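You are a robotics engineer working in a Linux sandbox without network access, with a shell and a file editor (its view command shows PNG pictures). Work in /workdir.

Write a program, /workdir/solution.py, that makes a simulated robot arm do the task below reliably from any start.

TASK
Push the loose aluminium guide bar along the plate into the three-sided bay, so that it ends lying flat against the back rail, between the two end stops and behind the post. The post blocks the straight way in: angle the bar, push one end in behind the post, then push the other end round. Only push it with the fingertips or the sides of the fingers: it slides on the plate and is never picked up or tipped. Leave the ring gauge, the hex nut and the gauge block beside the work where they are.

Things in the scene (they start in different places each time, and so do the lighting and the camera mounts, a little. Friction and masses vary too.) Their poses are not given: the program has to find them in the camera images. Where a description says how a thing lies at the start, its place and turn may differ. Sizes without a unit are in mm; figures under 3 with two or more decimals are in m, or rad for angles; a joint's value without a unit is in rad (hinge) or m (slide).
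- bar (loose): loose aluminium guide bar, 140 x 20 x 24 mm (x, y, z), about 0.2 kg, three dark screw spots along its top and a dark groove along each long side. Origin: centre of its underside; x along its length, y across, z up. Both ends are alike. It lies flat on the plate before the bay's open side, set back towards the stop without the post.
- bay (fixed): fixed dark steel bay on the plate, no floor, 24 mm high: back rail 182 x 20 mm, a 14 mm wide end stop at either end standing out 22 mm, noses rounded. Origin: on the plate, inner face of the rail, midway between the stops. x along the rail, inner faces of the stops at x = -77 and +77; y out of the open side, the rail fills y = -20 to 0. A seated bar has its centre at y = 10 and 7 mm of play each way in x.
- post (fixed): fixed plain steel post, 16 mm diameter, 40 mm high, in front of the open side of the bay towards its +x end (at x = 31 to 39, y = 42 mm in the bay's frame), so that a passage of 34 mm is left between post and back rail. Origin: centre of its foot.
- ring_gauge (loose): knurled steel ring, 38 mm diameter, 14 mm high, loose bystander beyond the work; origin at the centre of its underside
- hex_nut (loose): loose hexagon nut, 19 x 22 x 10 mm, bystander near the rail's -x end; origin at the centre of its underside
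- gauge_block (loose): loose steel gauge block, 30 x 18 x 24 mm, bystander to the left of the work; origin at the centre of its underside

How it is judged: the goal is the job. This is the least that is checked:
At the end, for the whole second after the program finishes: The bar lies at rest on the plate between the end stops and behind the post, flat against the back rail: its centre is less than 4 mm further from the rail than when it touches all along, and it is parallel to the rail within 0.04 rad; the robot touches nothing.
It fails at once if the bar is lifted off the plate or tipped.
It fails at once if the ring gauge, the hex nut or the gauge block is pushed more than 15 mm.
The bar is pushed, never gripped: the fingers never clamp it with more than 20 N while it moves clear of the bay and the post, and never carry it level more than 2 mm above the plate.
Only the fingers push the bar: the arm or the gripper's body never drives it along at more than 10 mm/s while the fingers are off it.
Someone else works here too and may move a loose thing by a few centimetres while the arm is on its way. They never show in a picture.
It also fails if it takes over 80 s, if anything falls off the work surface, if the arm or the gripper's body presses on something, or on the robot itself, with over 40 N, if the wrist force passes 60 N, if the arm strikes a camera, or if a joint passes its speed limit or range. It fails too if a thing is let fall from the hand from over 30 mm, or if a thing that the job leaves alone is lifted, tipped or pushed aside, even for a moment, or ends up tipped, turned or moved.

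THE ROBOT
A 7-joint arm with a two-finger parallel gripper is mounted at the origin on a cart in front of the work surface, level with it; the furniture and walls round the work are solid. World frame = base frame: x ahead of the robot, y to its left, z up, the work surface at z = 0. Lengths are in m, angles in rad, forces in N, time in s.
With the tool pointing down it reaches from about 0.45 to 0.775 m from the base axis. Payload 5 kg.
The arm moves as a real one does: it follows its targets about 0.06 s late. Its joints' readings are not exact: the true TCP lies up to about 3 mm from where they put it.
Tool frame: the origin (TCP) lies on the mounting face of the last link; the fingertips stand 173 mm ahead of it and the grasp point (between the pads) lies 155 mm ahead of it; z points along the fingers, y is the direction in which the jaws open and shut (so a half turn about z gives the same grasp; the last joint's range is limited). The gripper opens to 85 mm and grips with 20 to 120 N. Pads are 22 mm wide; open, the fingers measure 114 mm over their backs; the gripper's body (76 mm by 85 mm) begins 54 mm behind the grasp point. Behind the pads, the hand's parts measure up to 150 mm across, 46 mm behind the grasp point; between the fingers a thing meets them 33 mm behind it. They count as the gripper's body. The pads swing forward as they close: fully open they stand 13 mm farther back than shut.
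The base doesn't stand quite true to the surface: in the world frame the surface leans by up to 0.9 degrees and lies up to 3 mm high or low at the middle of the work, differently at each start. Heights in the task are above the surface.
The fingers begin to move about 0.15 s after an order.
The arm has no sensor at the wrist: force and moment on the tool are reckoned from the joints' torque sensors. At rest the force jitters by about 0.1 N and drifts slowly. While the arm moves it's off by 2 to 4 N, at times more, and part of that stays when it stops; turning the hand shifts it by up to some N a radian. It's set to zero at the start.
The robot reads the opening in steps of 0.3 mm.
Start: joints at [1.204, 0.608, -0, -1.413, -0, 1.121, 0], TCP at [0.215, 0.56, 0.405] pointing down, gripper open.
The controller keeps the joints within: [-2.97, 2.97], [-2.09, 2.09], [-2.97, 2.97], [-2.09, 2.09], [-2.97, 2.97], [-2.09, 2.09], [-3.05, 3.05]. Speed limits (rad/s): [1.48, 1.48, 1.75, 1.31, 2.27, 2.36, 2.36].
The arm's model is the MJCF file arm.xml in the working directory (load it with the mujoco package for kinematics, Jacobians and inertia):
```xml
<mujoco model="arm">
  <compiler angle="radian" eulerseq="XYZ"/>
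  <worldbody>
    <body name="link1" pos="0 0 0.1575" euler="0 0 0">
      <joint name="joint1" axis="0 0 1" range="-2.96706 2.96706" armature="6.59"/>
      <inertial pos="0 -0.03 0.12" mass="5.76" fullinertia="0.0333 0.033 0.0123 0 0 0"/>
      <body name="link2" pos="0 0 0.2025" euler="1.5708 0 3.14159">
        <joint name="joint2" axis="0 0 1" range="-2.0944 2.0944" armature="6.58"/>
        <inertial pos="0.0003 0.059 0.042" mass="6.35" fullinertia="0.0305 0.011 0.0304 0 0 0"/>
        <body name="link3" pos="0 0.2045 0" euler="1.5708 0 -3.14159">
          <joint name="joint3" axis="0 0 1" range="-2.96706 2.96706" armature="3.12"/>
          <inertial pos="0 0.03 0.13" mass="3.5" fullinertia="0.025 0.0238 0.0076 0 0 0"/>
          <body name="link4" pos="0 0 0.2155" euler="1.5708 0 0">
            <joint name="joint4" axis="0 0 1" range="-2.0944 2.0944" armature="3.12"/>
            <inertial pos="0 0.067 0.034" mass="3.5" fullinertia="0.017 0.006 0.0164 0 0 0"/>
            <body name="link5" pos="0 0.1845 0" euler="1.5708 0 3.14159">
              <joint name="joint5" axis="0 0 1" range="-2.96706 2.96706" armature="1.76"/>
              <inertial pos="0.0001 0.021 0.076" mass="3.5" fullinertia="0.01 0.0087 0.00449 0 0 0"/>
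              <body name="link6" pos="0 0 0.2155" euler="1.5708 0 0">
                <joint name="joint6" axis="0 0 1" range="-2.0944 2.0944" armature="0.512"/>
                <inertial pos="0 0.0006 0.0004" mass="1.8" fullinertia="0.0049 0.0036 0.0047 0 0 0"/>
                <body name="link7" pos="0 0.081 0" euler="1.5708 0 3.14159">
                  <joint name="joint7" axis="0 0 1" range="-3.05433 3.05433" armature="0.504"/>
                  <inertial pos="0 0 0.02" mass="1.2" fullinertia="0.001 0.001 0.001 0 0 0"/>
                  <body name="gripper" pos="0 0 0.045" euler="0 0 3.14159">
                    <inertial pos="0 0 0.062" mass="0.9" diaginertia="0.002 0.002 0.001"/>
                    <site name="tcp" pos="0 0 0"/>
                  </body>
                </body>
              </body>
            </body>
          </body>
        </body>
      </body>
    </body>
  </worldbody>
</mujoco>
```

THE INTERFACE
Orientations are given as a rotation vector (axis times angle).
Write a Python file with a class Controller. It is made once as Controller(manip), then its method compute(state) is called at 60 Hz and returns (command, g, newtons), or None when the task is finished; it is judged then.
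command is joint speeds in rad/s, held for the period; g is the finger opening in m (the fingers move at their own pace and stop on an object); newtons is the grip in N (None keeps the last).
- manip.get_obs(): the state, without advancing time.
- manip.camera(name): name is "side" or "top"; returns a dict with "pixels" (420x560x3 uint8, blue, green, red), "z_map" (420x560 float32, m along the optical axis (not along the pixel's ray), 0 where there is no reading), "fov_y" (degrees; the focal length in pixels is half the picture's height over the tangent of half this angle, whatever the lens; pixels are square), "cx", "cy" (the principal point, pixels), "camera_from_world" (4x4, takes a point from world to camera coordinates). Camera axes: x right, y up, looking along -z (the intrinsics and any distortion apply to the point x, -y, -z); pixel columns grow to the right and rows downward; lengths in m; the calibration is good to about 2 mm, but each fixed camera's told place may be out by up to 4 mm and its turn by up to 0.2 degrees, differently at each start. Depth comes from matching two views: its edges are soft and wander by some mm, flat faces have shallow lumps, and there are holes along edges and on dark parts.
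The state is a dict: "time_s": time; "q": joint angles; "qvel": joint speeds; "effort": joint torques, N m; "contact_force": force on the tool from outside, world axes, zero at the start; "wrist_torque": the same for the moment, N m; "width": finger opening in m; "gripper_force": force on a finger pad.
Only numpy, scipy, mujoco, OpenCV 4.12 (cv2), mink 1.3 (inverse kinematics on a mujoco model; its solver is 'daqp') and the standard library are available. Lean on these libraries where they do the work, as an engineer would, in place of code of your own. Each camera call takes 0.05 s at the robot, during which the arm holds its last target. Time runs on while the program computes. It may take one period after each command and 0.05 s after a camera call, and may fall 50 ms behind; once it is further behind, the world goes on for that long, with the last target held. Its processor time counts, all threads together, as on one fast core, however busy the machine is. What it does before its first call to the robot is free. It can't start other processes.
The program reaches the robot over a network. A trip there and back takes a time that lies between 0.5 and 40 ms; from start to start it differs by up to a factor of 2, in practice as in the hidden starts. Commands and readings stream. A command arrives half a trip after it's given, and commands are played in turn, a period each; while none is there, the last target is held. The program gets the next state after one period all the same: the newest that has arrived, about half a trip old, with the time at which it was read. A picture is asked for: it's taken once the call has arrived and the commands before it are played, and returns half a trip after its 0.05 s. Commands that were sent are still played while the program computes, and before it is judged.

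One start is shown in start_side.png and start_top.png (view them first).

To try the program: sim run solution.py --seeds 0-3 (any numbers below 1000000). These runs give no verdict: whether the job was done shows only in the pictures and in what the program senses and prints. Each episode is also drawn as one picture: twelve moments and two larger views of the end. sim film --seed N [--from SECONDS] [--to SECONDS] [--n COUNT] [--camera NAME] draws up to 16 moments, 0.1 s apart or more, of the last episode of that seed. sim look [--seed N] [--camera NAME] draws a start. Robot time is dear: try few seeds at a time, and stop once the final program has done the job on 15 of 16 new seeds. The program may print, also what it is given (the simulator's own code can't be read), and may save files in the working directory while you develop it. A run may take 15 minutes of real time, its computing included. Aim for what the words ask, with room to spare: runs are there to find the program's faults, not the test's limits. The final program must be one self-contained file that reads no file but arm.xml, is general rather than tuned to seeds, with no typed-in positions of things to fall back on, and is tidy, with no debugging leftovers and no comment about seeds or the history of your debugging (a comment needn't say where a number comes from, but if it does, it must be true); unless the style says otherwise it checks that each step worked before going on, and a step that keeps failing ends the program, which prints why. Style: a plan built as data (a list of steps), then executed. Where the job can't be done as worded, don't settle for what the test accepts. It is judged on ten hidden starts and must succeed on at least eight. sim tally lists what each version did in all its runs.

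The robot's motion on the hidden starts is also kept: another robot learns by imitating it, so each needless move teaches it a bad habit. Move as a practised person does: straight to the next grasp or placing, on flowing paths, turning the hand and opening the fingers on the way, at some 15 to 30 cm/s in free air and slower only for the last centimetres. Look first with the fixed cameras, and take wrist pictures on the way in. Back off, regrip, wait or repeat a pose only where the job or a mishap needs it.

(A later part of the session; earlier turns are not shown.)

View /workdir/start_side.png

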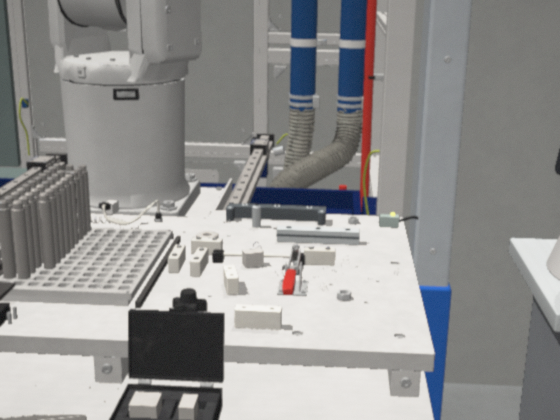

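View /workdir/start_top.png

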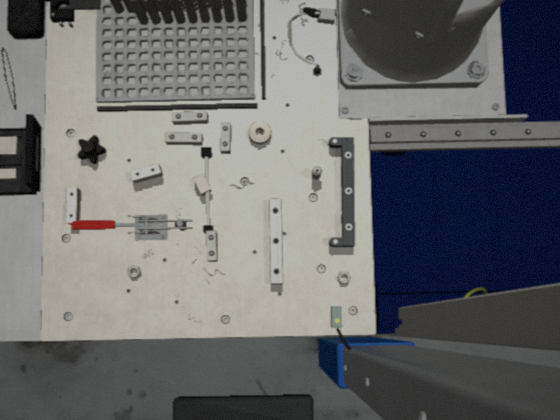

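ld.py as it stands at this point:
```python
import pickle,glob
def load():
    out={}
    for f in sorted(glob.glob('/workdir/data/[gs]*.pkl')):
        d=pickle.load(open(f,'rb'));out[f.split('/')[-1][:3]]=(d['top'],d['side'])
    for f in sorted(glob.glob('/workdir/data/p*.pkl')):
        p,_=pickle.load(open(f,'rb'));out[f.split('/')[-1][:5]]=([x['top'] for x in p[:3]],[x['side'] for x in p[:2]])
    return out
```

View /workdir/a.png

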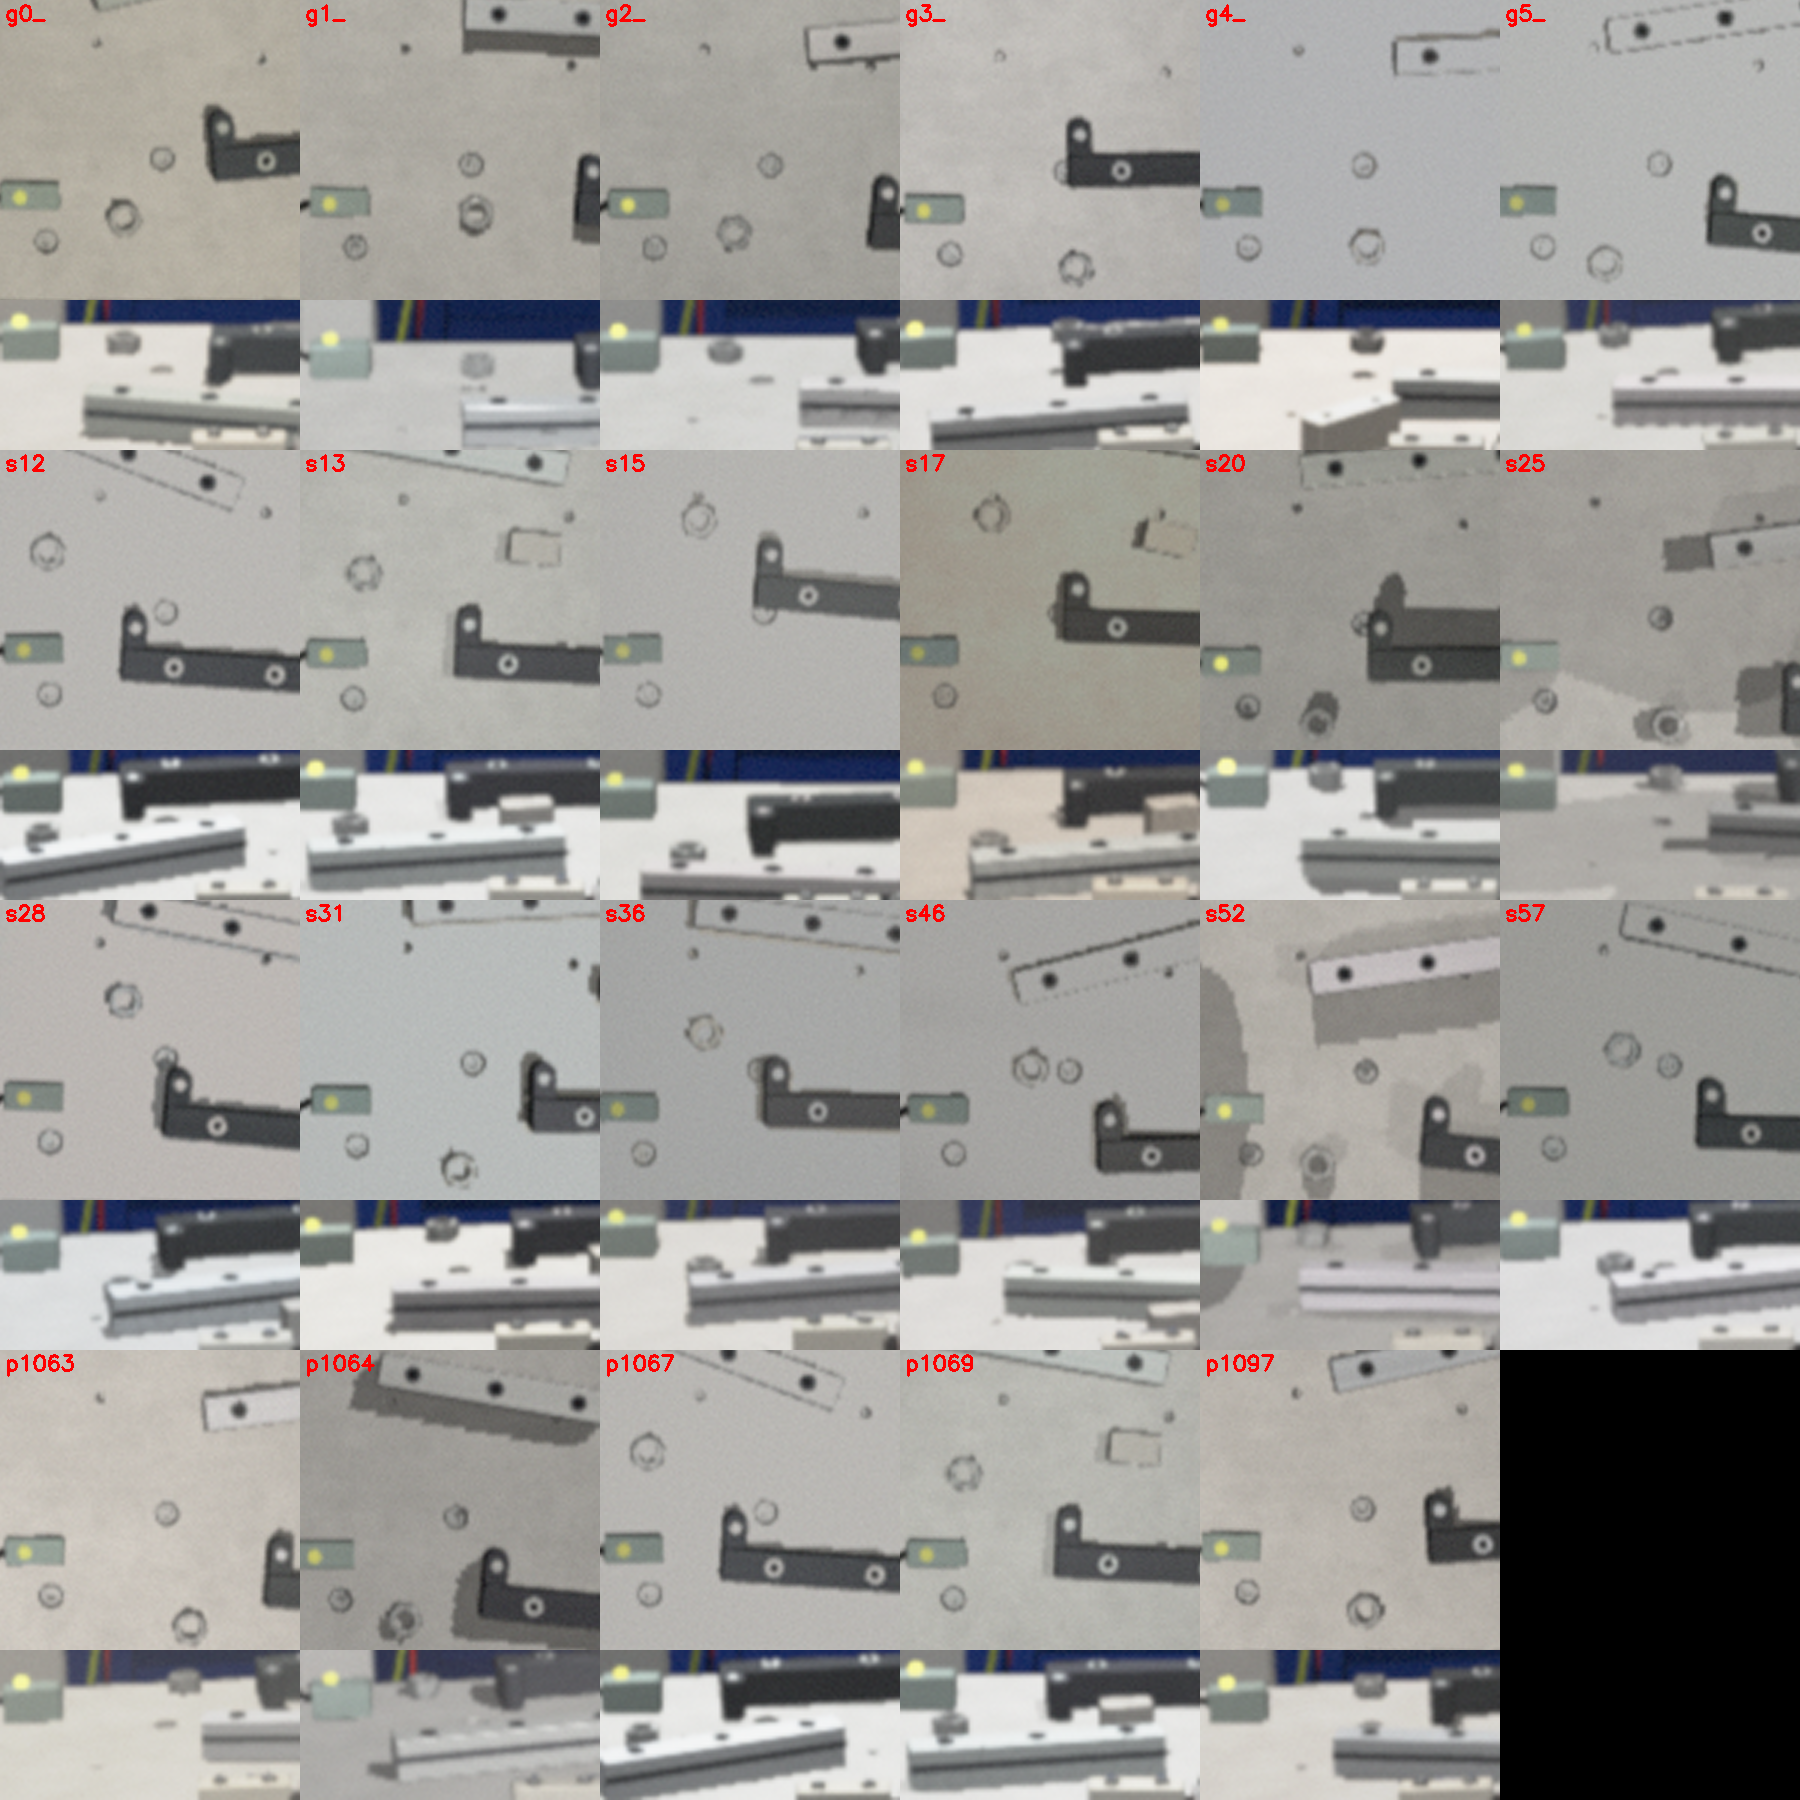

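```bash
cd /workdir; cat > p1_perc.py <<'E'
"""Push the guide bar into its bay, behind the post, in three strokes.

1. angle: two spread fingers push the bar's long side until it points in between stop and post.
2. slide: the shut fingers push its rear end until the front end meets the far stop.
3. seat:  the shut fingers push the rear end round until the bar lies against the rail.

The top camera finds the bay, the bar and whatever stands in the way. The arm hides the work from
it while pushing, so each stroke is checked with the side camera. Poses are (x, y, turn) in the
bay's frame unless they are said to be in the world's; lengths are in m.
"""
from collections import namedtuple

import cv2
import mink
import mujoco
import numpy as np
from scipy.interpolate import make_interp_spline
from scipy.optimize import least_squares
from scipy.spatial import cKDTree
from scipy.spatial.transform import Rotation

cv2.setNumThreads(1)

DT = 1 / 60

# The work.
BAR_HALF = np.array([0.070, 0.010])
BAR_HEIGHT = 0.024                        # the bay is as high
SPOT_PITCH, GROOVE_HEIGHT = 0.050, 0.012  # markings of the bar
SCREW_PITCH, PIN_Y = 0.060, 0.011         # markings of the bay
STOP_FACE, STOP_X, STOP_RADIUS, NOSE_Y = 0.077, 0.084, 0.007, 0.015
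POST_X_RANGE, POST_Y, POST_RADIUS, POST_HEIGHT = (0.031, 0.039), 0.042, 0.008, 0.040
# Round bystanders: outer radius, height, and the radii at which bore, face and rim show from above.
NUT = dict(radius=0.011, height=0.010, bore=0.0045, face=0.0073, rim=0.0100)
RING = dict(radius=0.019, height=0.014, bore=0.0065, face=0.0130, rim=0.0188)


class Trouble(Exception):
    """A step did not work; the job may be planned anew."""


class GiveUp(Exception):
    """The job cannot be done."""


# ---------------------------------------------------------------- geometry

def place(pose, points):
    """Carry points (m, 2 or 3) from the frames of poses (..., 3) to their parent: (..., m, 2 or 3)."""
    pose, points = np.asarray(pose)[..., None, :], np.asarray(points, float)
    c, s = np.cos(pose[..., 2]), np.sin(pose[..., 2])
    x = pose[..., 0] + c * points[..., 0] - s * points[..., 1]
    y = pose[..., 1] + s * points[..., 0] + c * points[..., 1]
    if points.shape[-1] == 2:
        return np.stack([x, y], -1)
    return np.stack([x, y, np.broadcast_to(points[..., 2], x.shape)], -1)


def shifted(pose, dx=0.0, dy=0.0, turn=0.0):
    """The poses moved along their own axes, then turned."""
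    x, y, a = np.moveaxis(np.asarray(pose), -1, 0)
    c, s = np.cos(a), np.sin(a)
    return np.stack(np.broadcast_arrays(x + c * dx - s * dy, y + s * dx + c * dy, a + turn), -1)


def gaps(pose, half_x, half_y, discs):
    """Signed gaps (..., n) between rectangles at poses (..., 3) and n discs (x, y, radius, ...)."""
    dx, dy = discs[:, 0] - pose[..., :1], discs[:, 1] - pose[..., 1:2]
    c, s = np.cos(pose[..., 2:]), np.sin(pose[..., 2:])
    u, v = abs(c * dx + s * dy) - half_x, abs(c * dy - s * dx) - half_y
    outside = np.sqrt(np.maximum(u, 0) ** 2 + np.maximum(v, 0) ** 2)
    return outside + np.minimum(np.maximum(u, v), 0) - discs[:, 2]


def frame_of(pose):
    """The 4x4 transform of a pose on the plate."""
    frame = np.eye(4)
    frame[:3, :3] = Rotation.from_euler("z", pose[2]).as_matrix()
    frame[:2, 3] = pose[:2]
    return frame


def lattice(*axes):
    """All combinations of the axes' values, one in each row."""
    return np.stack(np.meshgrid(*axes, indexing="ij"), -1).reshape(-1, len(axes))


def best_near(score, centre, spans, steps):
    """Maximise a vectorised score on a grid round the centre, then on ever finer grids."""
    trials = centre + lattice(*[np.arange(-a, a + b / 2, b) for a, b in zip(spans, steps)])
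    for shrink in (2, 4, 8, 16):
        best = trials[np.argmax(score(trials))]
        trials = best + lattice(*[np.arange(-2, 3) * b / shrink for b in steps])
    return trials[np.argmax(score(trials))]


# ---------------------------------------------------------------- pictures

class Picture:
    """A camera shot, sampled at 3-D points of a given frame."""

    def __init__(self, shot, frame):
        self.shot = shot
        # Differences of log brightness are contrasts, whatever the light.
        self.shade = np.log(cv2.cvtColor(shot["pixels"], cv2.COLOR_BGR2GRAY).astype(np.float32) + 10)
        focal = self.shade.shape[0] / 2 / np.tan(np.radians(shot["fov_y"]) / 2)
        lens = np.array([[focal, 0, -shot["cx"]], [0, -focal, -shot["cy"]], [0, 0, -1]])
        self.projection = lens @ (shot["camera_from_world"] @ frame)[:3]
        self.camera_height = np.linalg.inv(shot["camera_from_world"])[2, 3]

    def project(self, points):
        """Pixel column, pixel row and depth of points (rows, columns, 3)."""
        u, v, depth = cv2.split(cv2.transform(points.astype(np.float32), self.projection))
        return u / depth, v / depth, depth

    def shade_at(self, points):
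        u, v, _ = self.project(points.reshape(len(points), -1, 3))
        values = cv2.remap(self.shade, u, v, cv2.INTER_CUBIC, borderMode=cv2.BORDER_REPLICATE)
        return values.reshape(points.shape[:-1])

    def height_at(self, points):
        """Height of what the depth map shows in the direction of the points; NaN in its holes."""
        u, v, depth = self.project(points)
        seen = cv2.remap(self.shot["z_map"], u, v, cv2.INTER_NEAREST)
        height = self.camera_height + (points[..., 2] - self.camera_height) * seen / depth
        return np.where(seen > 0, height, np.nan).astype(np.float32)


class Grid:
    """A level raster of points, for looking at the plate from straight above."""

    def __init__(self, x_range, y_range, cell):
        self.cell = cell
        self.xy = np.stack(np.meshgrid(np.arange(*x_range, cell), np.arange(*y_range, cell)), -1).astype(np.float32)

    def at(self, height):
        return np.dstack([self.xy, np.full(self.xy.shape[:2], height, np.float32)])

    def blur(self, image, sigma):
        return cv2.GaussianBlur(image, None, sigma / self.cell)

    def read(self, image, points):
        """Values of an image on this grid at points (n, m, 2)."""
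        cells = ((points - self.xy[0, 0]) / self.cell).astype(np.float32)
        return cv2.remap(image, cells, None, cv2.INTER_CUBIC, borderMode=cv2.BORDER_REPLICATE)

    def peaks(self, image, least):
        return self.xy[(image > least) & (image == cv2.dilate(image, np.ones((7, 7))))].astype(float)

    def rows_of_three(self, image, least, pitch):
        """Poses of all rows of three peaks a pitch apart, each once either way round."""
        peaks = self.peaks(image, least)
        if len(peaks) < 3:
            return np.empty((0, 3))
        first, last = np.nonzero(abs(np.linalg.norm(peaks[:, None] - peaks, axis=-1) - 2 * pitch) < 0.004)
        middle, along = (peaks[first] + peaks[last]) / 2, peaks[last] - peaks[first]
        poses = np.column_stack([middle, np.arctan2(along[:, 1], along[:, 0])])
        return poses[cKDTree(peaks).query(middle)[0] < 0.003]

    def fit_row(self, image, pose, pitch):
        """Fit a row of three to the peaks of the image, to a fraction of a cell."""
        row = [(-pitch, 0), (0, 0), (pitch, 0)]
        return best_near(lambda poses: self.read(image, place(poses, row)).sum(1),
                         pose, (0.002, 0.002, 0.02), (0.001, 0.001, 0.01))


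REACH = Grid((0.28, 0.80), (-0.40, 0.40), 0.0015)    # in the world, where the arm can work
WORK = Grid((-0.27, 0.13), (-0.08, 0.22), 0.00125)   # round the bay


def find_bay(shot):
    """World pose of the bay: three bright screws on a dark rail, and a bright pin on each stop."""
    shade = Picture(shot, np.eye(4)).shade_at(REACH.at(BAR_HEIGHT))
    bright = REACH.blur(shade - cv2.morphologyEx(shade, cv2.MORPH_OPEN, np.ones((9, 9))), 0.003)
    rows = REACH.rows_of_three(bright, 0.15, SCREW_PITCH)
    if len(rows):
        bays = shifted(rows, dy=0.010)
        pins = REACH.read(bright, place(bays, [(-STOP_X, PIN_Y), (STOP_X, PIN_Y)])).min(1)
        rail = REACH.read(shade, place(bays, [(x, -0.010) for x in (-0.08, -0.04, -0.02, 0.02, 0.04, 0.08)]))
        plate = REACH.read(shade, place(bays, [(x, 0.06) for x in np.linspace(-0.09, 0.09, 9)]))
        score = np.minimum(3 * pins, np.median(plate, 1) - rail.max(1))
        if score.max() > 0.15:
            return shifted(REACH.fit_row(bright, rows[score.argmax()], SCREW_PITCH), dy=0.010)
    raise Trouble("the bay is not to be seen")


def find_post(top):
    """The post's x, from the dark dot in the middle of its top."""
    around = [(0.0045 * np.cos(a), 0.0045 * np.sin(a), POST_HEIGHT) for a in np.arange(8) * np.pi / 4]
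    poses = lattice(np.linspace(*POST_X_RANGE, 17), [POST_Y], [0.0])
    shade = top.shade_at(place(poses, [(0, 0, POST_HEIGHT)] + around))
    return poses[np.argmax(shade[:, 1:].mean(1) - shade[:, 0]), 0]


def height_map(top):
    """Heights above the plate on the WORK grid; NaN where the arm hides it or nothing is read."""
    height = top.height_at(WORK.at(BAR_HEIGHT))
    arm = cv2.dilate((height > 0.10).astype(np.uint8), np.ones((19, 19))) > 0
    known = np.isfinite(height) & ~arm
    terms, z = WORK.at(1.0)[::4, ::4][known[::4, ::4]], height[::4, ::4][known[::4, ::4]]
    plane = np.array([0, 0, np.median(z)])
    for band in (0.010, 0.007, 0.006):
        on_plate = abs(terms @ plane - z) < band
        plane = np.linalg.lstsq(terms[on_plate], z[on_plate], rcond=None)[0]
    above = np.where(known, np.maximum(height - WORK.at(1.0) @ plane, -0.01), 0).astype(np.float32)
    weight = WORK.blur(known.astype(np.float32), 0.002)
    return np.where(arm | (weight < 0.1), np.nan, WORK.blur(above, 0.002) / np.maximum(weight, 0.1))


def find_bar(top, heights):
    """Pose of the bar: three dark spots on a ridge as high as the bar."""
    shade = top.shade_at(WORK.at(BAR_HEIGHT))
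    dark = WORK.blur(cv2.morphologyEx(shade, cv2.MORPH_CLOSE, np.ones((11, 11))) - shade, 0.002)
    rows = WORK.rows_of_three(dark, 0.2, SPOT_PITCH)
    rows = rows[abs(rows[:, 2]) <= np.pi / 2]
    if len(rows):
        spots = WORK.read(dark, place(rows, [(x * SPOT_PITCH, 0) for x in (-1, 0, 1)])).min(1)
        ridge = WORK.read(np.nan_to_num(heights), place(rows, [(x, 0) for x in np.linspace(-0.05, 0.05, 9)]))
        score = spots * (ridge.min(1) > 0.010) * (ridge.mean(1) < 0.034)
        if score.max() > 0:
            return WORK.fit_row(dark, rows[score.argmax()], SPOT_PITCH)
    raise Trouble("the bar is not to be seen")


def find_round(top, kind, free):
    """The nut or the ring as a disc, or None. Both are too low for the depth map, but show a
    bright face between a darker bore and a darker rim."""
    shade = top.shade_at(WORK.at(kind["height"]))

    def moved(radius, angle):
        shift = np.array([[1, 0, -np.cos(angle) * radius / WORK.cell], [0, 1, -np.sin(angle) * radius / WORK.cell]])
        return cv2.warpAffine(shade, shift, shade.shape[::-1], borderMode=cv2.BORDER_REPLICATE)

    angles = np.arange(12) * np.pi / 6
    bore, rim = np.zeros_like(shade), np.zeros_like(shade)
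    for angle in angles:
        face = moved(kind["face"], angle)
        bore += np.clip(face - moved(kind["bore"], angle), -0.1, 0.1)
        rim += np.clip(face - moved(kind["rim"], angle), -0.1, 0.1)
    score = np.minimum(bore + rim, 3 * np.minimum(bore, rim)) / len(angles) * free
    best = np.unravel_index(score.argmax(), score.shape)
    find_round.last = score
    return (*WORK.xy[best], kind["radius"], kind["height"]) if score[best] > 0.04 else None


def footprint(pose, half_x, half_y):
    """Mask of a rectangle on the WORK grid."""
    corners = place(pose, np.array([(-1, -1), (1, -1), (1, 1), (-1, 1)]) * (half_x, half_y))
    mask = np.zeros(WORK.xy.shape[:2], np.uint8)
    return cv2.fillConvexPoly(mask, np.rint((corners - WORK.xy[0, 0]) / WORK.cell).astype(np.int32), 1) > 0


def find_bystanders(top, heights, bar, post_x):
    """Everything on the plate but bar, bay and post, as discs (x, y, radius, height)."""
    blurred = 0.009    # how far the depth map smears an edge
    own = footprint(bar, *(BAR_HALF + blurred))
    own |= footprint((0, -0.010, 0), STOP_X + STOP_RADIUS + blurred, 0.010 + blurred)
    for x in (-STOP_X, STOP_X):
        own |= footprint((x, 0.011, 0), STOP_RADIUS + blurred, 0.011 + blurred)
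    own |= footprint((post_x, POST_Y, 0), POST_RADIUS + blurred, POST_RADIUS + blurred)
    rest = np.where(own, 0, np.nan_to_num(heights))

    count, labels = cv2.connectedComponents((rest > 0.010).astype(np.uint8))
    solid = np.bincount(labels[rest > 0.015], minlength=count) > 15
    tall = solid[labels]
    depth = cv2.distanceTransform(tall.astype(np.uint8), cv2.DIST_L2, 5)
    discs = []
    while depth.max() * WORK.cell > 0.004:
        row, column = np.unravel_index(depth.argmax(), depth.shape)
        radius = depth[row, column]
        discs.append((*WORK.xy[row, column], radius * WORK.cell, max(rest[row, column], BAR_HEIGHT)))
        cv2.circle(depth, (int(column), int(row)), int(radius) + 1, 0, -1)

    free = ~own & ~tall & np.isfinite(heights)
    discs += filter(None, [find_round(top, NUT, free), find_round(top, RING, ~own & (rest > 0.003))])
    return np.array(discs).reshape(-1, 4)


class SideView:
    """Follows the bar in the side camera, which is first aligned with the top camera."""

    SPOTS = np.array([[(x + dx, dy, BAR_HEIGHT) for dx, dy in ((0, 0), (-0.009, 0), (0.009, 0), (0, -0.008), (0, 0.008))]
                      for x in (-SPOT_PITCH, 0, SPOT_PITCH)])
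    GROOVE = np.array([[(x, BAR_HALF[1], GROOVE_HEIGHT + dz) for dz in (0, -0.004, 0.004)]
                       for x in np.linspace(-0.064, 0.064, 17)])
    PINS = np.array([[(x + dx, PIN_Y, BAR_HEIGHT) for dx in (0, -0.005, 0.005)] for x in (-STOP_X, STOP_X)])

    def __init__(self, shot, bay, bar):
        """Fit shift in x, shift in z and two slopes of the plate, so that the bar and the pins of
        the bay show where the top camera found them."""
        picture = Picture(shot, frame_of(bay))
        marks = [place(bar, self.SPOTS.reshape(-1, 3)), place(bar, self.GROOVE.reshape(-1, 3)), self.PINS.reshape(-1, 3)]
        points = np.vstack(marks)

        def score(fits):
            fits = np.pad(fits, ((0, 0), (0, 4 - fits.shape[1])))
            moved = np.tile(points, (len(fits), 1, 1))
            moved[..., 0] += fits[:, :1]
            moved[..., 2] += fits[:, 1:2] + fits[:, 2:] @ points[:, :2].T
            shade = picture.shade_at(moved)
            pins = shade[:, -6:].reshape(-1, 2, 3)
            pins = np.clip(pins[..., 0] - pins[..., 1:].max(-1), 0, None).mean(1)
            spots, groove = self.contrasts(shade[:, :-6])
            return spots.mean(1) + groove.mean(1) + 0.5 * pins - 20 * (fits[:, 2:] ** 2).sum(1)

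        shift = best_near(score, np.zeros(2), (0.018, 0.016), (0.001, 0.001))
        fit = best_near(score, np.r_[shift, 0, 0], (0.001, 0.003, 0.024, 0.024), (0.001, 0.0006, 0.006, 0.006))
        correction = np.eye(4)
        correction[0, 3], correction[2, 3], correction[2, :2] = fit[0], fit[1], fit[2:]
        self.frame = frame_of(bay) @ correction
        self.x_disagreement = fit[0]
        self.fit = fit

    @classmethod
    def contrasts(cls, shade):
        """How dark each spot and each piece of the groove is against its surroundings."""
        spots = shade[:, :cls.SPOTS.size // 3].reshape(len(shade), -1, 5)
        spots = np.minimum(spots[..., 1:3].min(-1) - spots[..., 0], 2 * (spots[..., 3:].max(-1) - spots[..., 0]))
        groove = shade[:, cls.SPOTS.size // 3:].reshape(len(shade), -1, 3)
        return np.clip(spots, 0, None), np.clip(groove[..., 1:].min(-1) - groove[..., 0], 0, None)

    def track(self, shot, expected, spans):
        """Pose of the bar near where it is expected."""
        picture = Picture(shot, self.frame)
        marks = np.vstack([self.SPOTS.reshape(-1, 3), self.GROOVE.reshape(-1, 3)])

        def score(poses):
            spots, groove = self.contrasts(picture.shade_at(place(poses, marks)))
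            return spots.mean(1) + groove.mean(1)

        bar = best_near(score, expected, spans, (0.002, 0.002, 0.02))
        spots, groove = self.contrasts(picture.shade_at(place(bar[None], marks)))
        self.last = spots[0], groove[0]
        return bar
E
cat > t1.py <<'E'
import time,pickle
from p1_perc import *
from ld import load
np.set_printoptions(precision=2,suppress=True,linewidth=220)
ims=[];scenes={}
for k,(tops,sides) in load().items():
    t=time.process_time()
    bay=find_bay(tops[0]);t1=time.process_time();top=Picture(tops[0],frame_of(bay));H=height_map(top);bar=find_bar(top,H);px=find_post(top)
    D=find_bystanders(top,H,bar,px);t2=time.process_time()
    sv=SideView(sides[0],bay,bar);t3=time.process_time()
    b2=sv.track(sides[1],bar+[.004,.005,.02],(.014,.014,.08));t4=time.process_time()
    find_round(top,NUT,np.ones(H.shape,bool));sc=find_round.last;pk=np.sort(sc[(sc==cv2.dilate(sc,np.ones((9,9))))])[::-1][:3]
    m=[1e3,1e3,57.3]
    print(k,'bay',bay*m,'bar',bar*m,'post %.1f'%(px*1e3),'fit',sv.fit*[1e3,1e3,57.3,57.3],'err',(b2-bar)*m,sv.last[0],'%.2f'%np.median(sv.last[1]),'nut',pk,len(D),(np.diff([t,t1,t2,t3,t4])*1e3).astype(int))
    scenes[k]=(bay,bar,px,D)
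    im=cv2.cvtColor(np.clip(np.exp(top.shade_at(WORK.at(.02)))-10,0,255).astype(np.uint8),cv2.COLOR_GRAY2BGR);im=cv2.resize(im,None,fx=1.5,fy=1.5)
    P=lambda p:tuple(np.rint((np.array(p[:2])-WORK.xy[0,0])/WORK.cell*1.5+.25).astype(int).tolist())
    for d in list(D)+[(px,POST_Y,.008)]: cv2.circle(im,P(d),int(d[2]/WORK.cell*1.5),(0,0,255),1)
    cv2.polylines(im,[np.array([P(p) for p in place(bar,np.array([(-1,-1),(1,-1),(1,1),(-1,1)])*BAR_HALF)])],True,(0,200,0))
    im=im[::-1].copy();cv2.putText(im,k,(5,20),0,.7,(0,0,255),2);ims.append(im)
pickle.dump(scenes,open('scenes.pkl','wb'))
ims=ims[:20]
cv2.imwrite('a.png',np.vstack([np.hstack(ims[i:i+4]) for i in range(0,20,4)]))
E
OMP_NUM_THREADS=1 python t1.py
```

View /workdir/a.png

```text
Traceback (most recent call last):
  File "/workdir/t1.py", line 8, in <module>
    bay=find_bay(tops[0]);t1=time.process_time();top=Picture(tops[0],frame_of(bay));H=height_map(top);bar=find_bar(top,H);px=find_post(top)
                                                                                                          ~~~~~~~~^^^^^^^
  File "/workdir/p1_perc.py", line 222, in find_bar
    raise Trouble("the bar is not to be seen")
p1_perc.Trouble: the bar is not to be seen
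```

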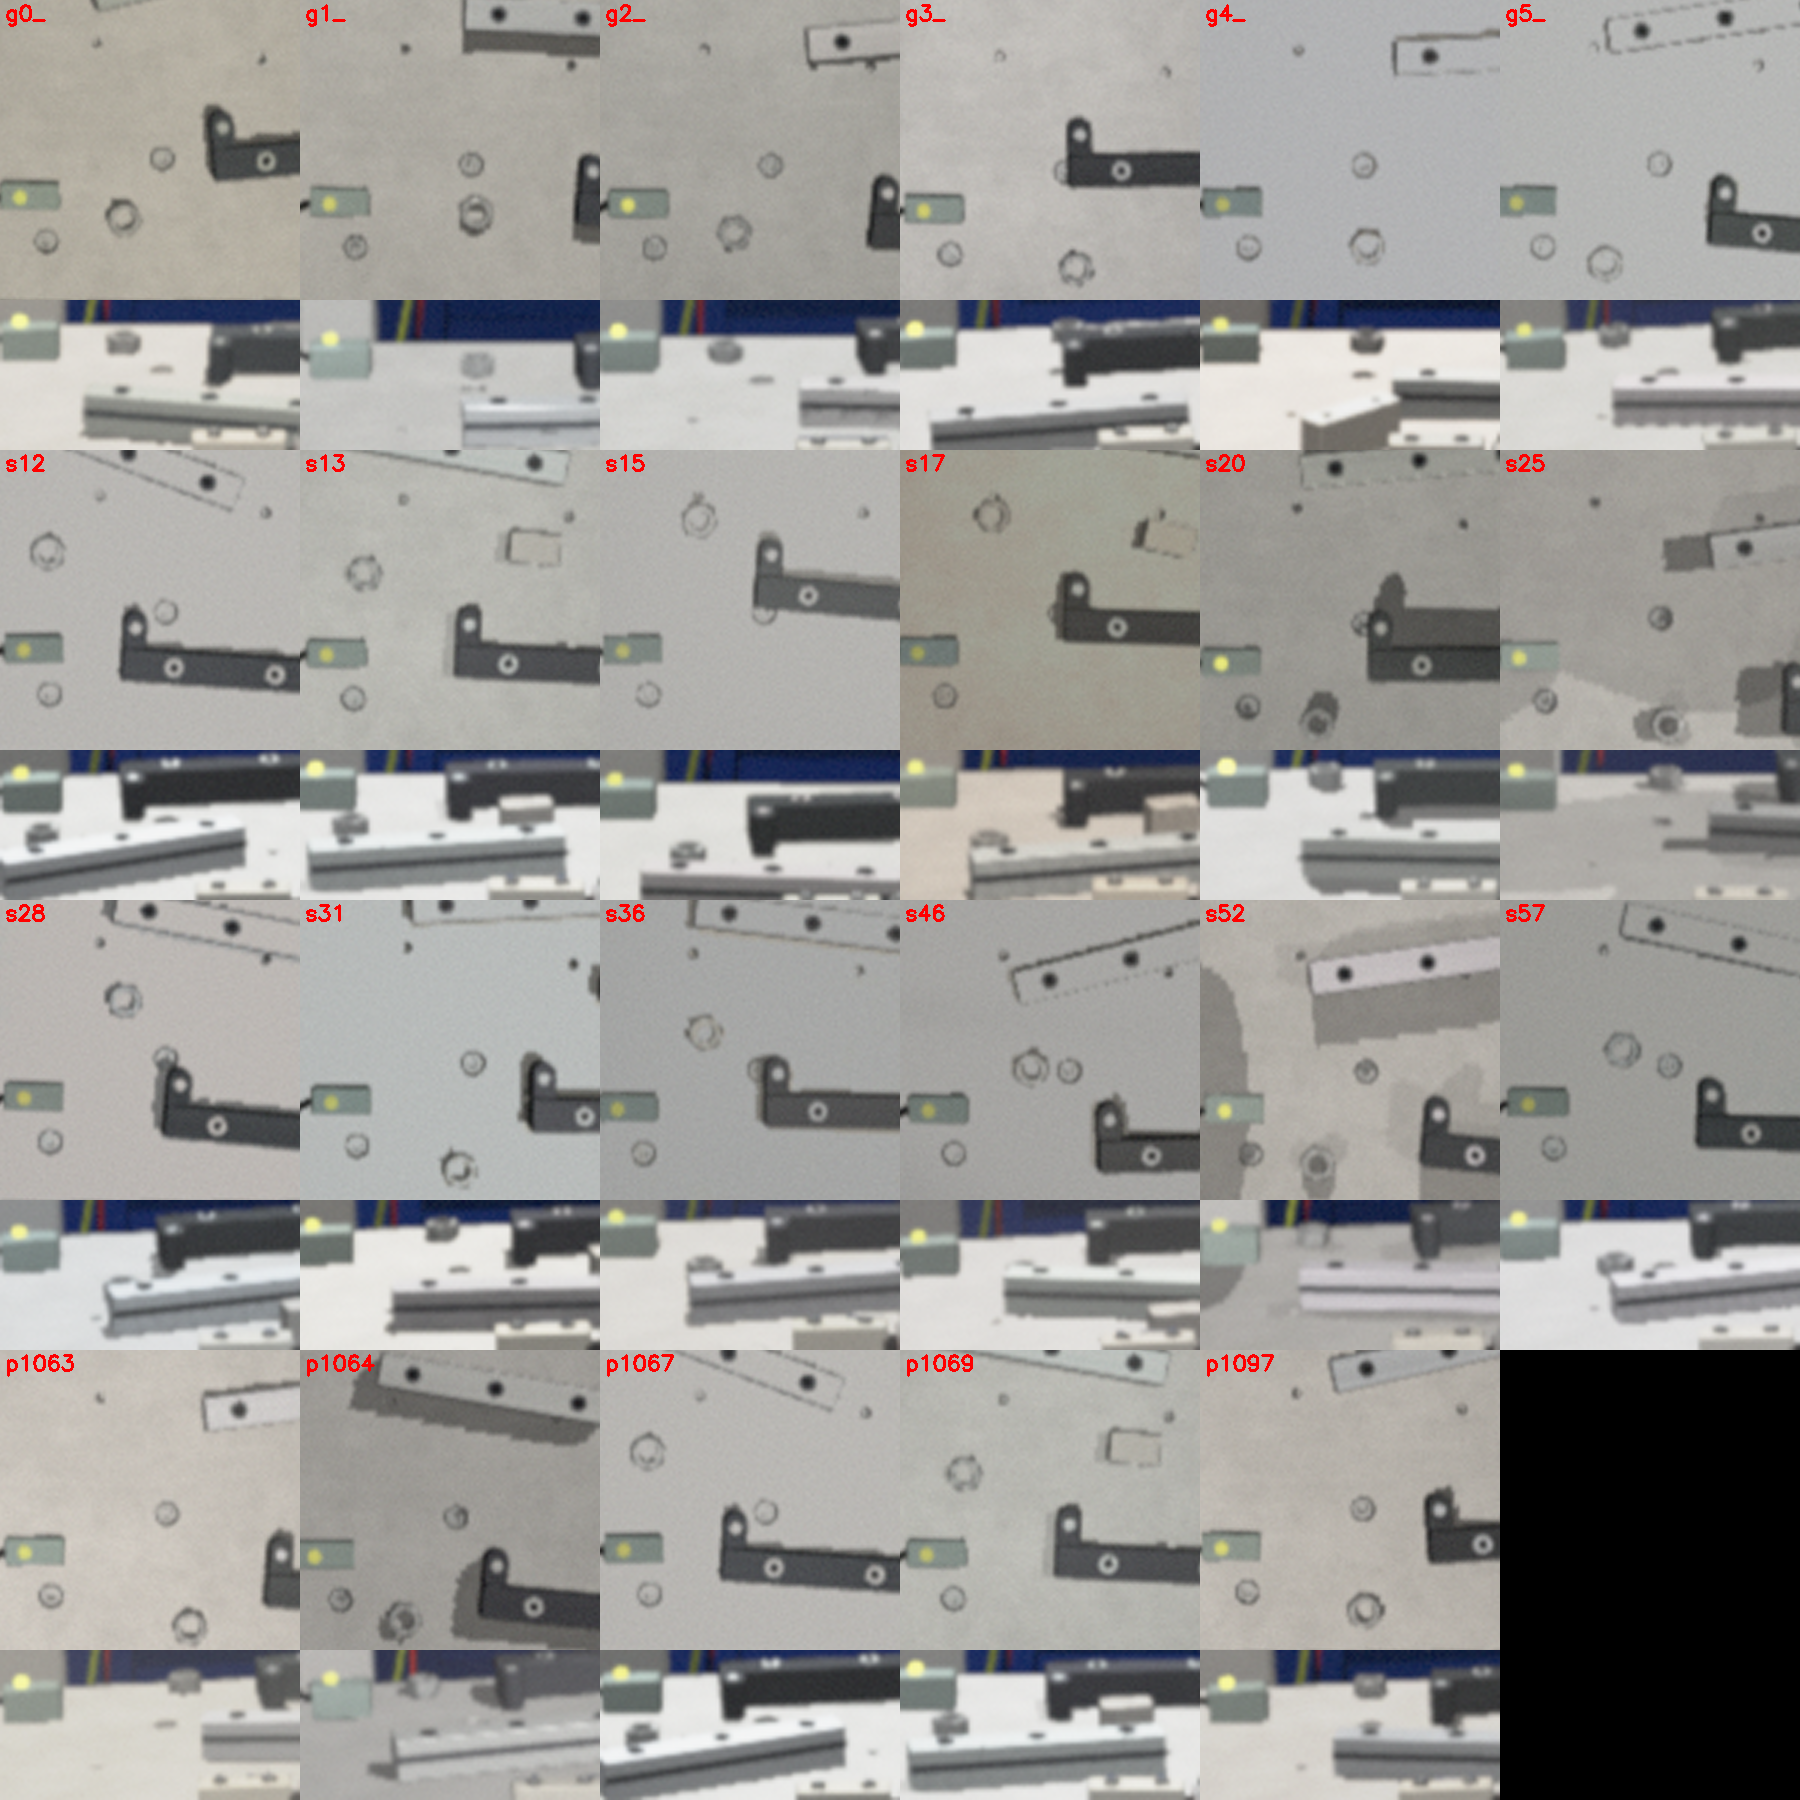

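```bash
cd /workdir; cat > t0.py <<'E'
from p1_perc import *
from ld import load
np.set_printoptions(precision=3,suppress=True,linewidth=220)
for k,(tops,sides) in list(load().items())[:3]:
    bay=find_bay(tops[0]);print(bay);top=Picture(tops[0],frame_of(bay));H=height_map(top);print(np.nanpercentile(H,[5,50,95]),np.isnan(H).mean())
    shade = top.shade_at(WORK.at(BAR_HEIGHT))
    dark = WORK.blur(cv2.morphologyEx(shade, cv2.MORPH_CLOSE, np.ones((11, 11))) - shade, 0.002)
    rows = WORK.rows_of_three(dark, 0.2, SPOT_PITCH);print(rows)
    print(WORK.read(np.nan_to_num(H), place(rows, [(x, 0) for x in np.linspace(-0.05, 0.05, 9)])))
E
python t0.py
```

```text
[ 0.478 -0.3   -0.392]
[-0.01  -0.004  0.014] 0.14213541666666665
[[-0.077 -0.032  1.661]
 [-0.012 -0.05   0.667]
 [-0.057 -0.029  1.718]
 ...
 [ 0.087  0.043 -1.92 ]
 [ 0.088  0.062 -2.24 ]
 [ 0.031  0.064 -1.241]]
[[ 0.     0.    -0.007 ... -0.01  -0.01  -0.01 ]
 [-0.01  -0.01  -0.01  ... -0.01  -0.01  -0.01 ]
 [-0.01  -0.01  -0.01  ... -0.01  -0.01  -0.01 ]
 ...
 [-0.01  -0.01  -0.01  ... -0.01  -0.01  -0.01 ]
 [-0.01  -0.01  -0.01  ... -0.01  -0.01  -0.01 ]
 [-0.004 -0.001 -0.002 ... -0.01  -0.01  -0.01 ]]
[ 0.597 -0.191 -0.088]
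[-0.01   0.     0.017] 0.017708333333333333
[[-0.021 -0.077  0.063]
 [-0.011 -0.08   0.   ]
 [-0.011 -0.08   3.142]
 [-0.037 -0.071  0.104]
 [-0.021 -0.077 -3.078]
 [ 0.01  -0.066  0.102]
 [-0.037 -0.071 -3.038]
 [ 0.01  -0.066 -3.039]
 [-0.099  0.102  0.037]
 [-0.099  0.102 -3.104]]
[[-0.01  -0.01  -0.01  -0.01  -0.01  -0.01  -0.01  -0.01  -0.01 ]
 [-0.01  -0.01  -0.01  -0.01  -0.01  -0.01  -0.01  -0.01  -0.01 ]
 [-0.01  -0.01  -0.01  -0.01  -0.01  -0.01  -0.01  -0.01  -0.01 ]
 [-0.01  -0.01   0.     0.001 -0.01  -0.01  -0.01  -0.01  -0.01 ]
 [-0.01  -0.01  -0.01  -0.01  -0.01  -0.01  -0.01  -0.01  -0.01 ]
 [-0.01  -0.01  -0.01  -0.01  -0.01   0.001 -0.01  -0.01  -0.009]
 [-0.01  -0.01  -0.01  -0.01  -0.01   0.001  0.    -0.01  -0.01 ]
 [-0.009 -0.01  -0.01   0.001 -0.01  -0.01  -0.01  -0.01  -0.01 ]
 [ 0.015  0.019  0.02   0.018  0.015  0.018  0.023  0.02   0.018]
 [ 0.018  0.02   0.023  0.018  0.015  0.018  0.02   0.019  0.015]]
[ 0.594 -0.205 -0.099]
[-0.01   0.     0.017] 0.014908854166666667
[[-0.071 -0.074  3.012]
 [ 0.031 -0.062  0.378]
 [-0.046 -0.079  3.129]
 [-0.021 -0.078  3.104]
 [-0.046 -0.079 -0.013]
 [-0.021 -0.078 -0.038]
 [-0.266 -0.026  1.647]
 [-0.17  -0.071  0.073]
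 [-0.006 -0.068  3.001]
 [ 0.025 -0.066  2.989]
 [-0.094 -0.064  0.088]
 [-0.071 -0.074 -0.129]
 [-0.17  -0.071 -3.069]
 [-0.018 -0.064  3.091]
 [-0.044 -0.062  0.051]
 [-0.018 -0.064 -0.051]
 [-0.006 -0.068 -0.14 ]
 [-0.094 -0.064 -3.053]
 [-0.044 -0.062 -3.09 ]
 [ 0.025 -0.066 -0.153]
 [ 0.031 -0.062 -2.763]
 [-0.266 -0.026 -1.495]
 [-0.071  0.108  0.188]
 [ 0.075  0.148  0.942]
 [-0.071  0.108 -2.954]
 [ 0.075  0.148 -2.2  ]]
[[-0.01  -0.01  -0.01  -0.01  -0.01  -0.01  -0.01  -0.01   0.   ]
 [-0.01  -0.01  -0.01  -0.01  -0.01  -0.01  -0.01  -0.01  -0.01 ]
 [-0.01  -0.01  -0.01  -0.01  -0.01  -0.01  -0.01  -0.01  -0.01 ]
 [-0.01  -0.01  -0.01  -0.01  -0.01  -0.01  -0.01  -0.01  -0.01 ]
 [-0.01  -0.01  -0.01  -0.01  -0.01  -0.01  -0.01  -0.01  -0.01 ]
 [-0.01  -0.01  -0.01  -0.01  -0.01  -0.01  -0.01  -0.01  -0.01 ]
 [ 0.     0.    -0.01  -0.011  0.001 -0.    -0.006 -0.011 -0.01 ]
 [-0.01  -0.01  -0.01  -0.01  -0.01  -0.01  -0.01  -0.009  0.   ]
 [-0.01  -0.01  -0.01  -0.01  -0.01  -0.01  -0.01  -0.01  -0.01 ]
 [-0.01  -0.01  -0.01  -0.01  -0.01  -0.01  -0.01  -0.01  -0.01 ]
 [-0.01   0.     0.001 -0.01  -0.01  -0.01  -0.01  -0.01  -0.01 ]
 [ 0.    -0.01  -0.01  -0.01  -0.01  -0.01  -0.01  -0.01  -0.01 ]
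 [ 0.    -0.009 -0.01  -0.01  -0.01  -0.01  -0.01  -0.01  -0.01 ]
 [-0.01  -0.01  -0.01  -0.01  -0.01  -0.01  -0.01  -0.01  -0.01 ]
 [-0.01  -0.01  -0.01  -0.01  -0.01  -0.01  -0.01  -0.01  -0.01 ]
 [-0.01  -0.01  -0.01  -0.01  -0.01  -0.01  -0.01  -0.01  -0.01 ]
 [-0.01  -0.01  -0.01  -0.01  -0.01  -0.01  -0.01  -0.01  -0.01 ]
 [-0.01  -0.01  -0.01  -0.01  -0.01  -0.01   0.001  0.    -0.01 ]
 [-0.01  -0.01  -0.01  -0.01  -0.01  -0.01  -0.01  -0.01  -0.01 ]
 [-0.01  -0.01  -0.01  -0.01  -0.01  -0.01  -0.01  -0.01  -0.01 ]
 [-0.01  -0.01  -0.01  -0.01  -0.01  -0.01  -0.01  -0.01  -0.01 ]
 [-0.01  -0.011 -0.006 -0.     0.001 -0.011 -0.01   0.     0.   ]
 [ 0.022  0.024  0.024  0.022  0.024  0.023  0.024  0.023  0.024]
 [ 0.008  0.007  0.005 -0.004 -0.005 -0.004 -0.005 -0.002  0.001]
 [ 0.024  0.023  0.024  0.023  0.024  0.022  0.024  0.024  0.022]
 [ 0.001 -0.002 -0.005 -0.004 -0.005 -0.004  0.005  0.007  0.008]]
```

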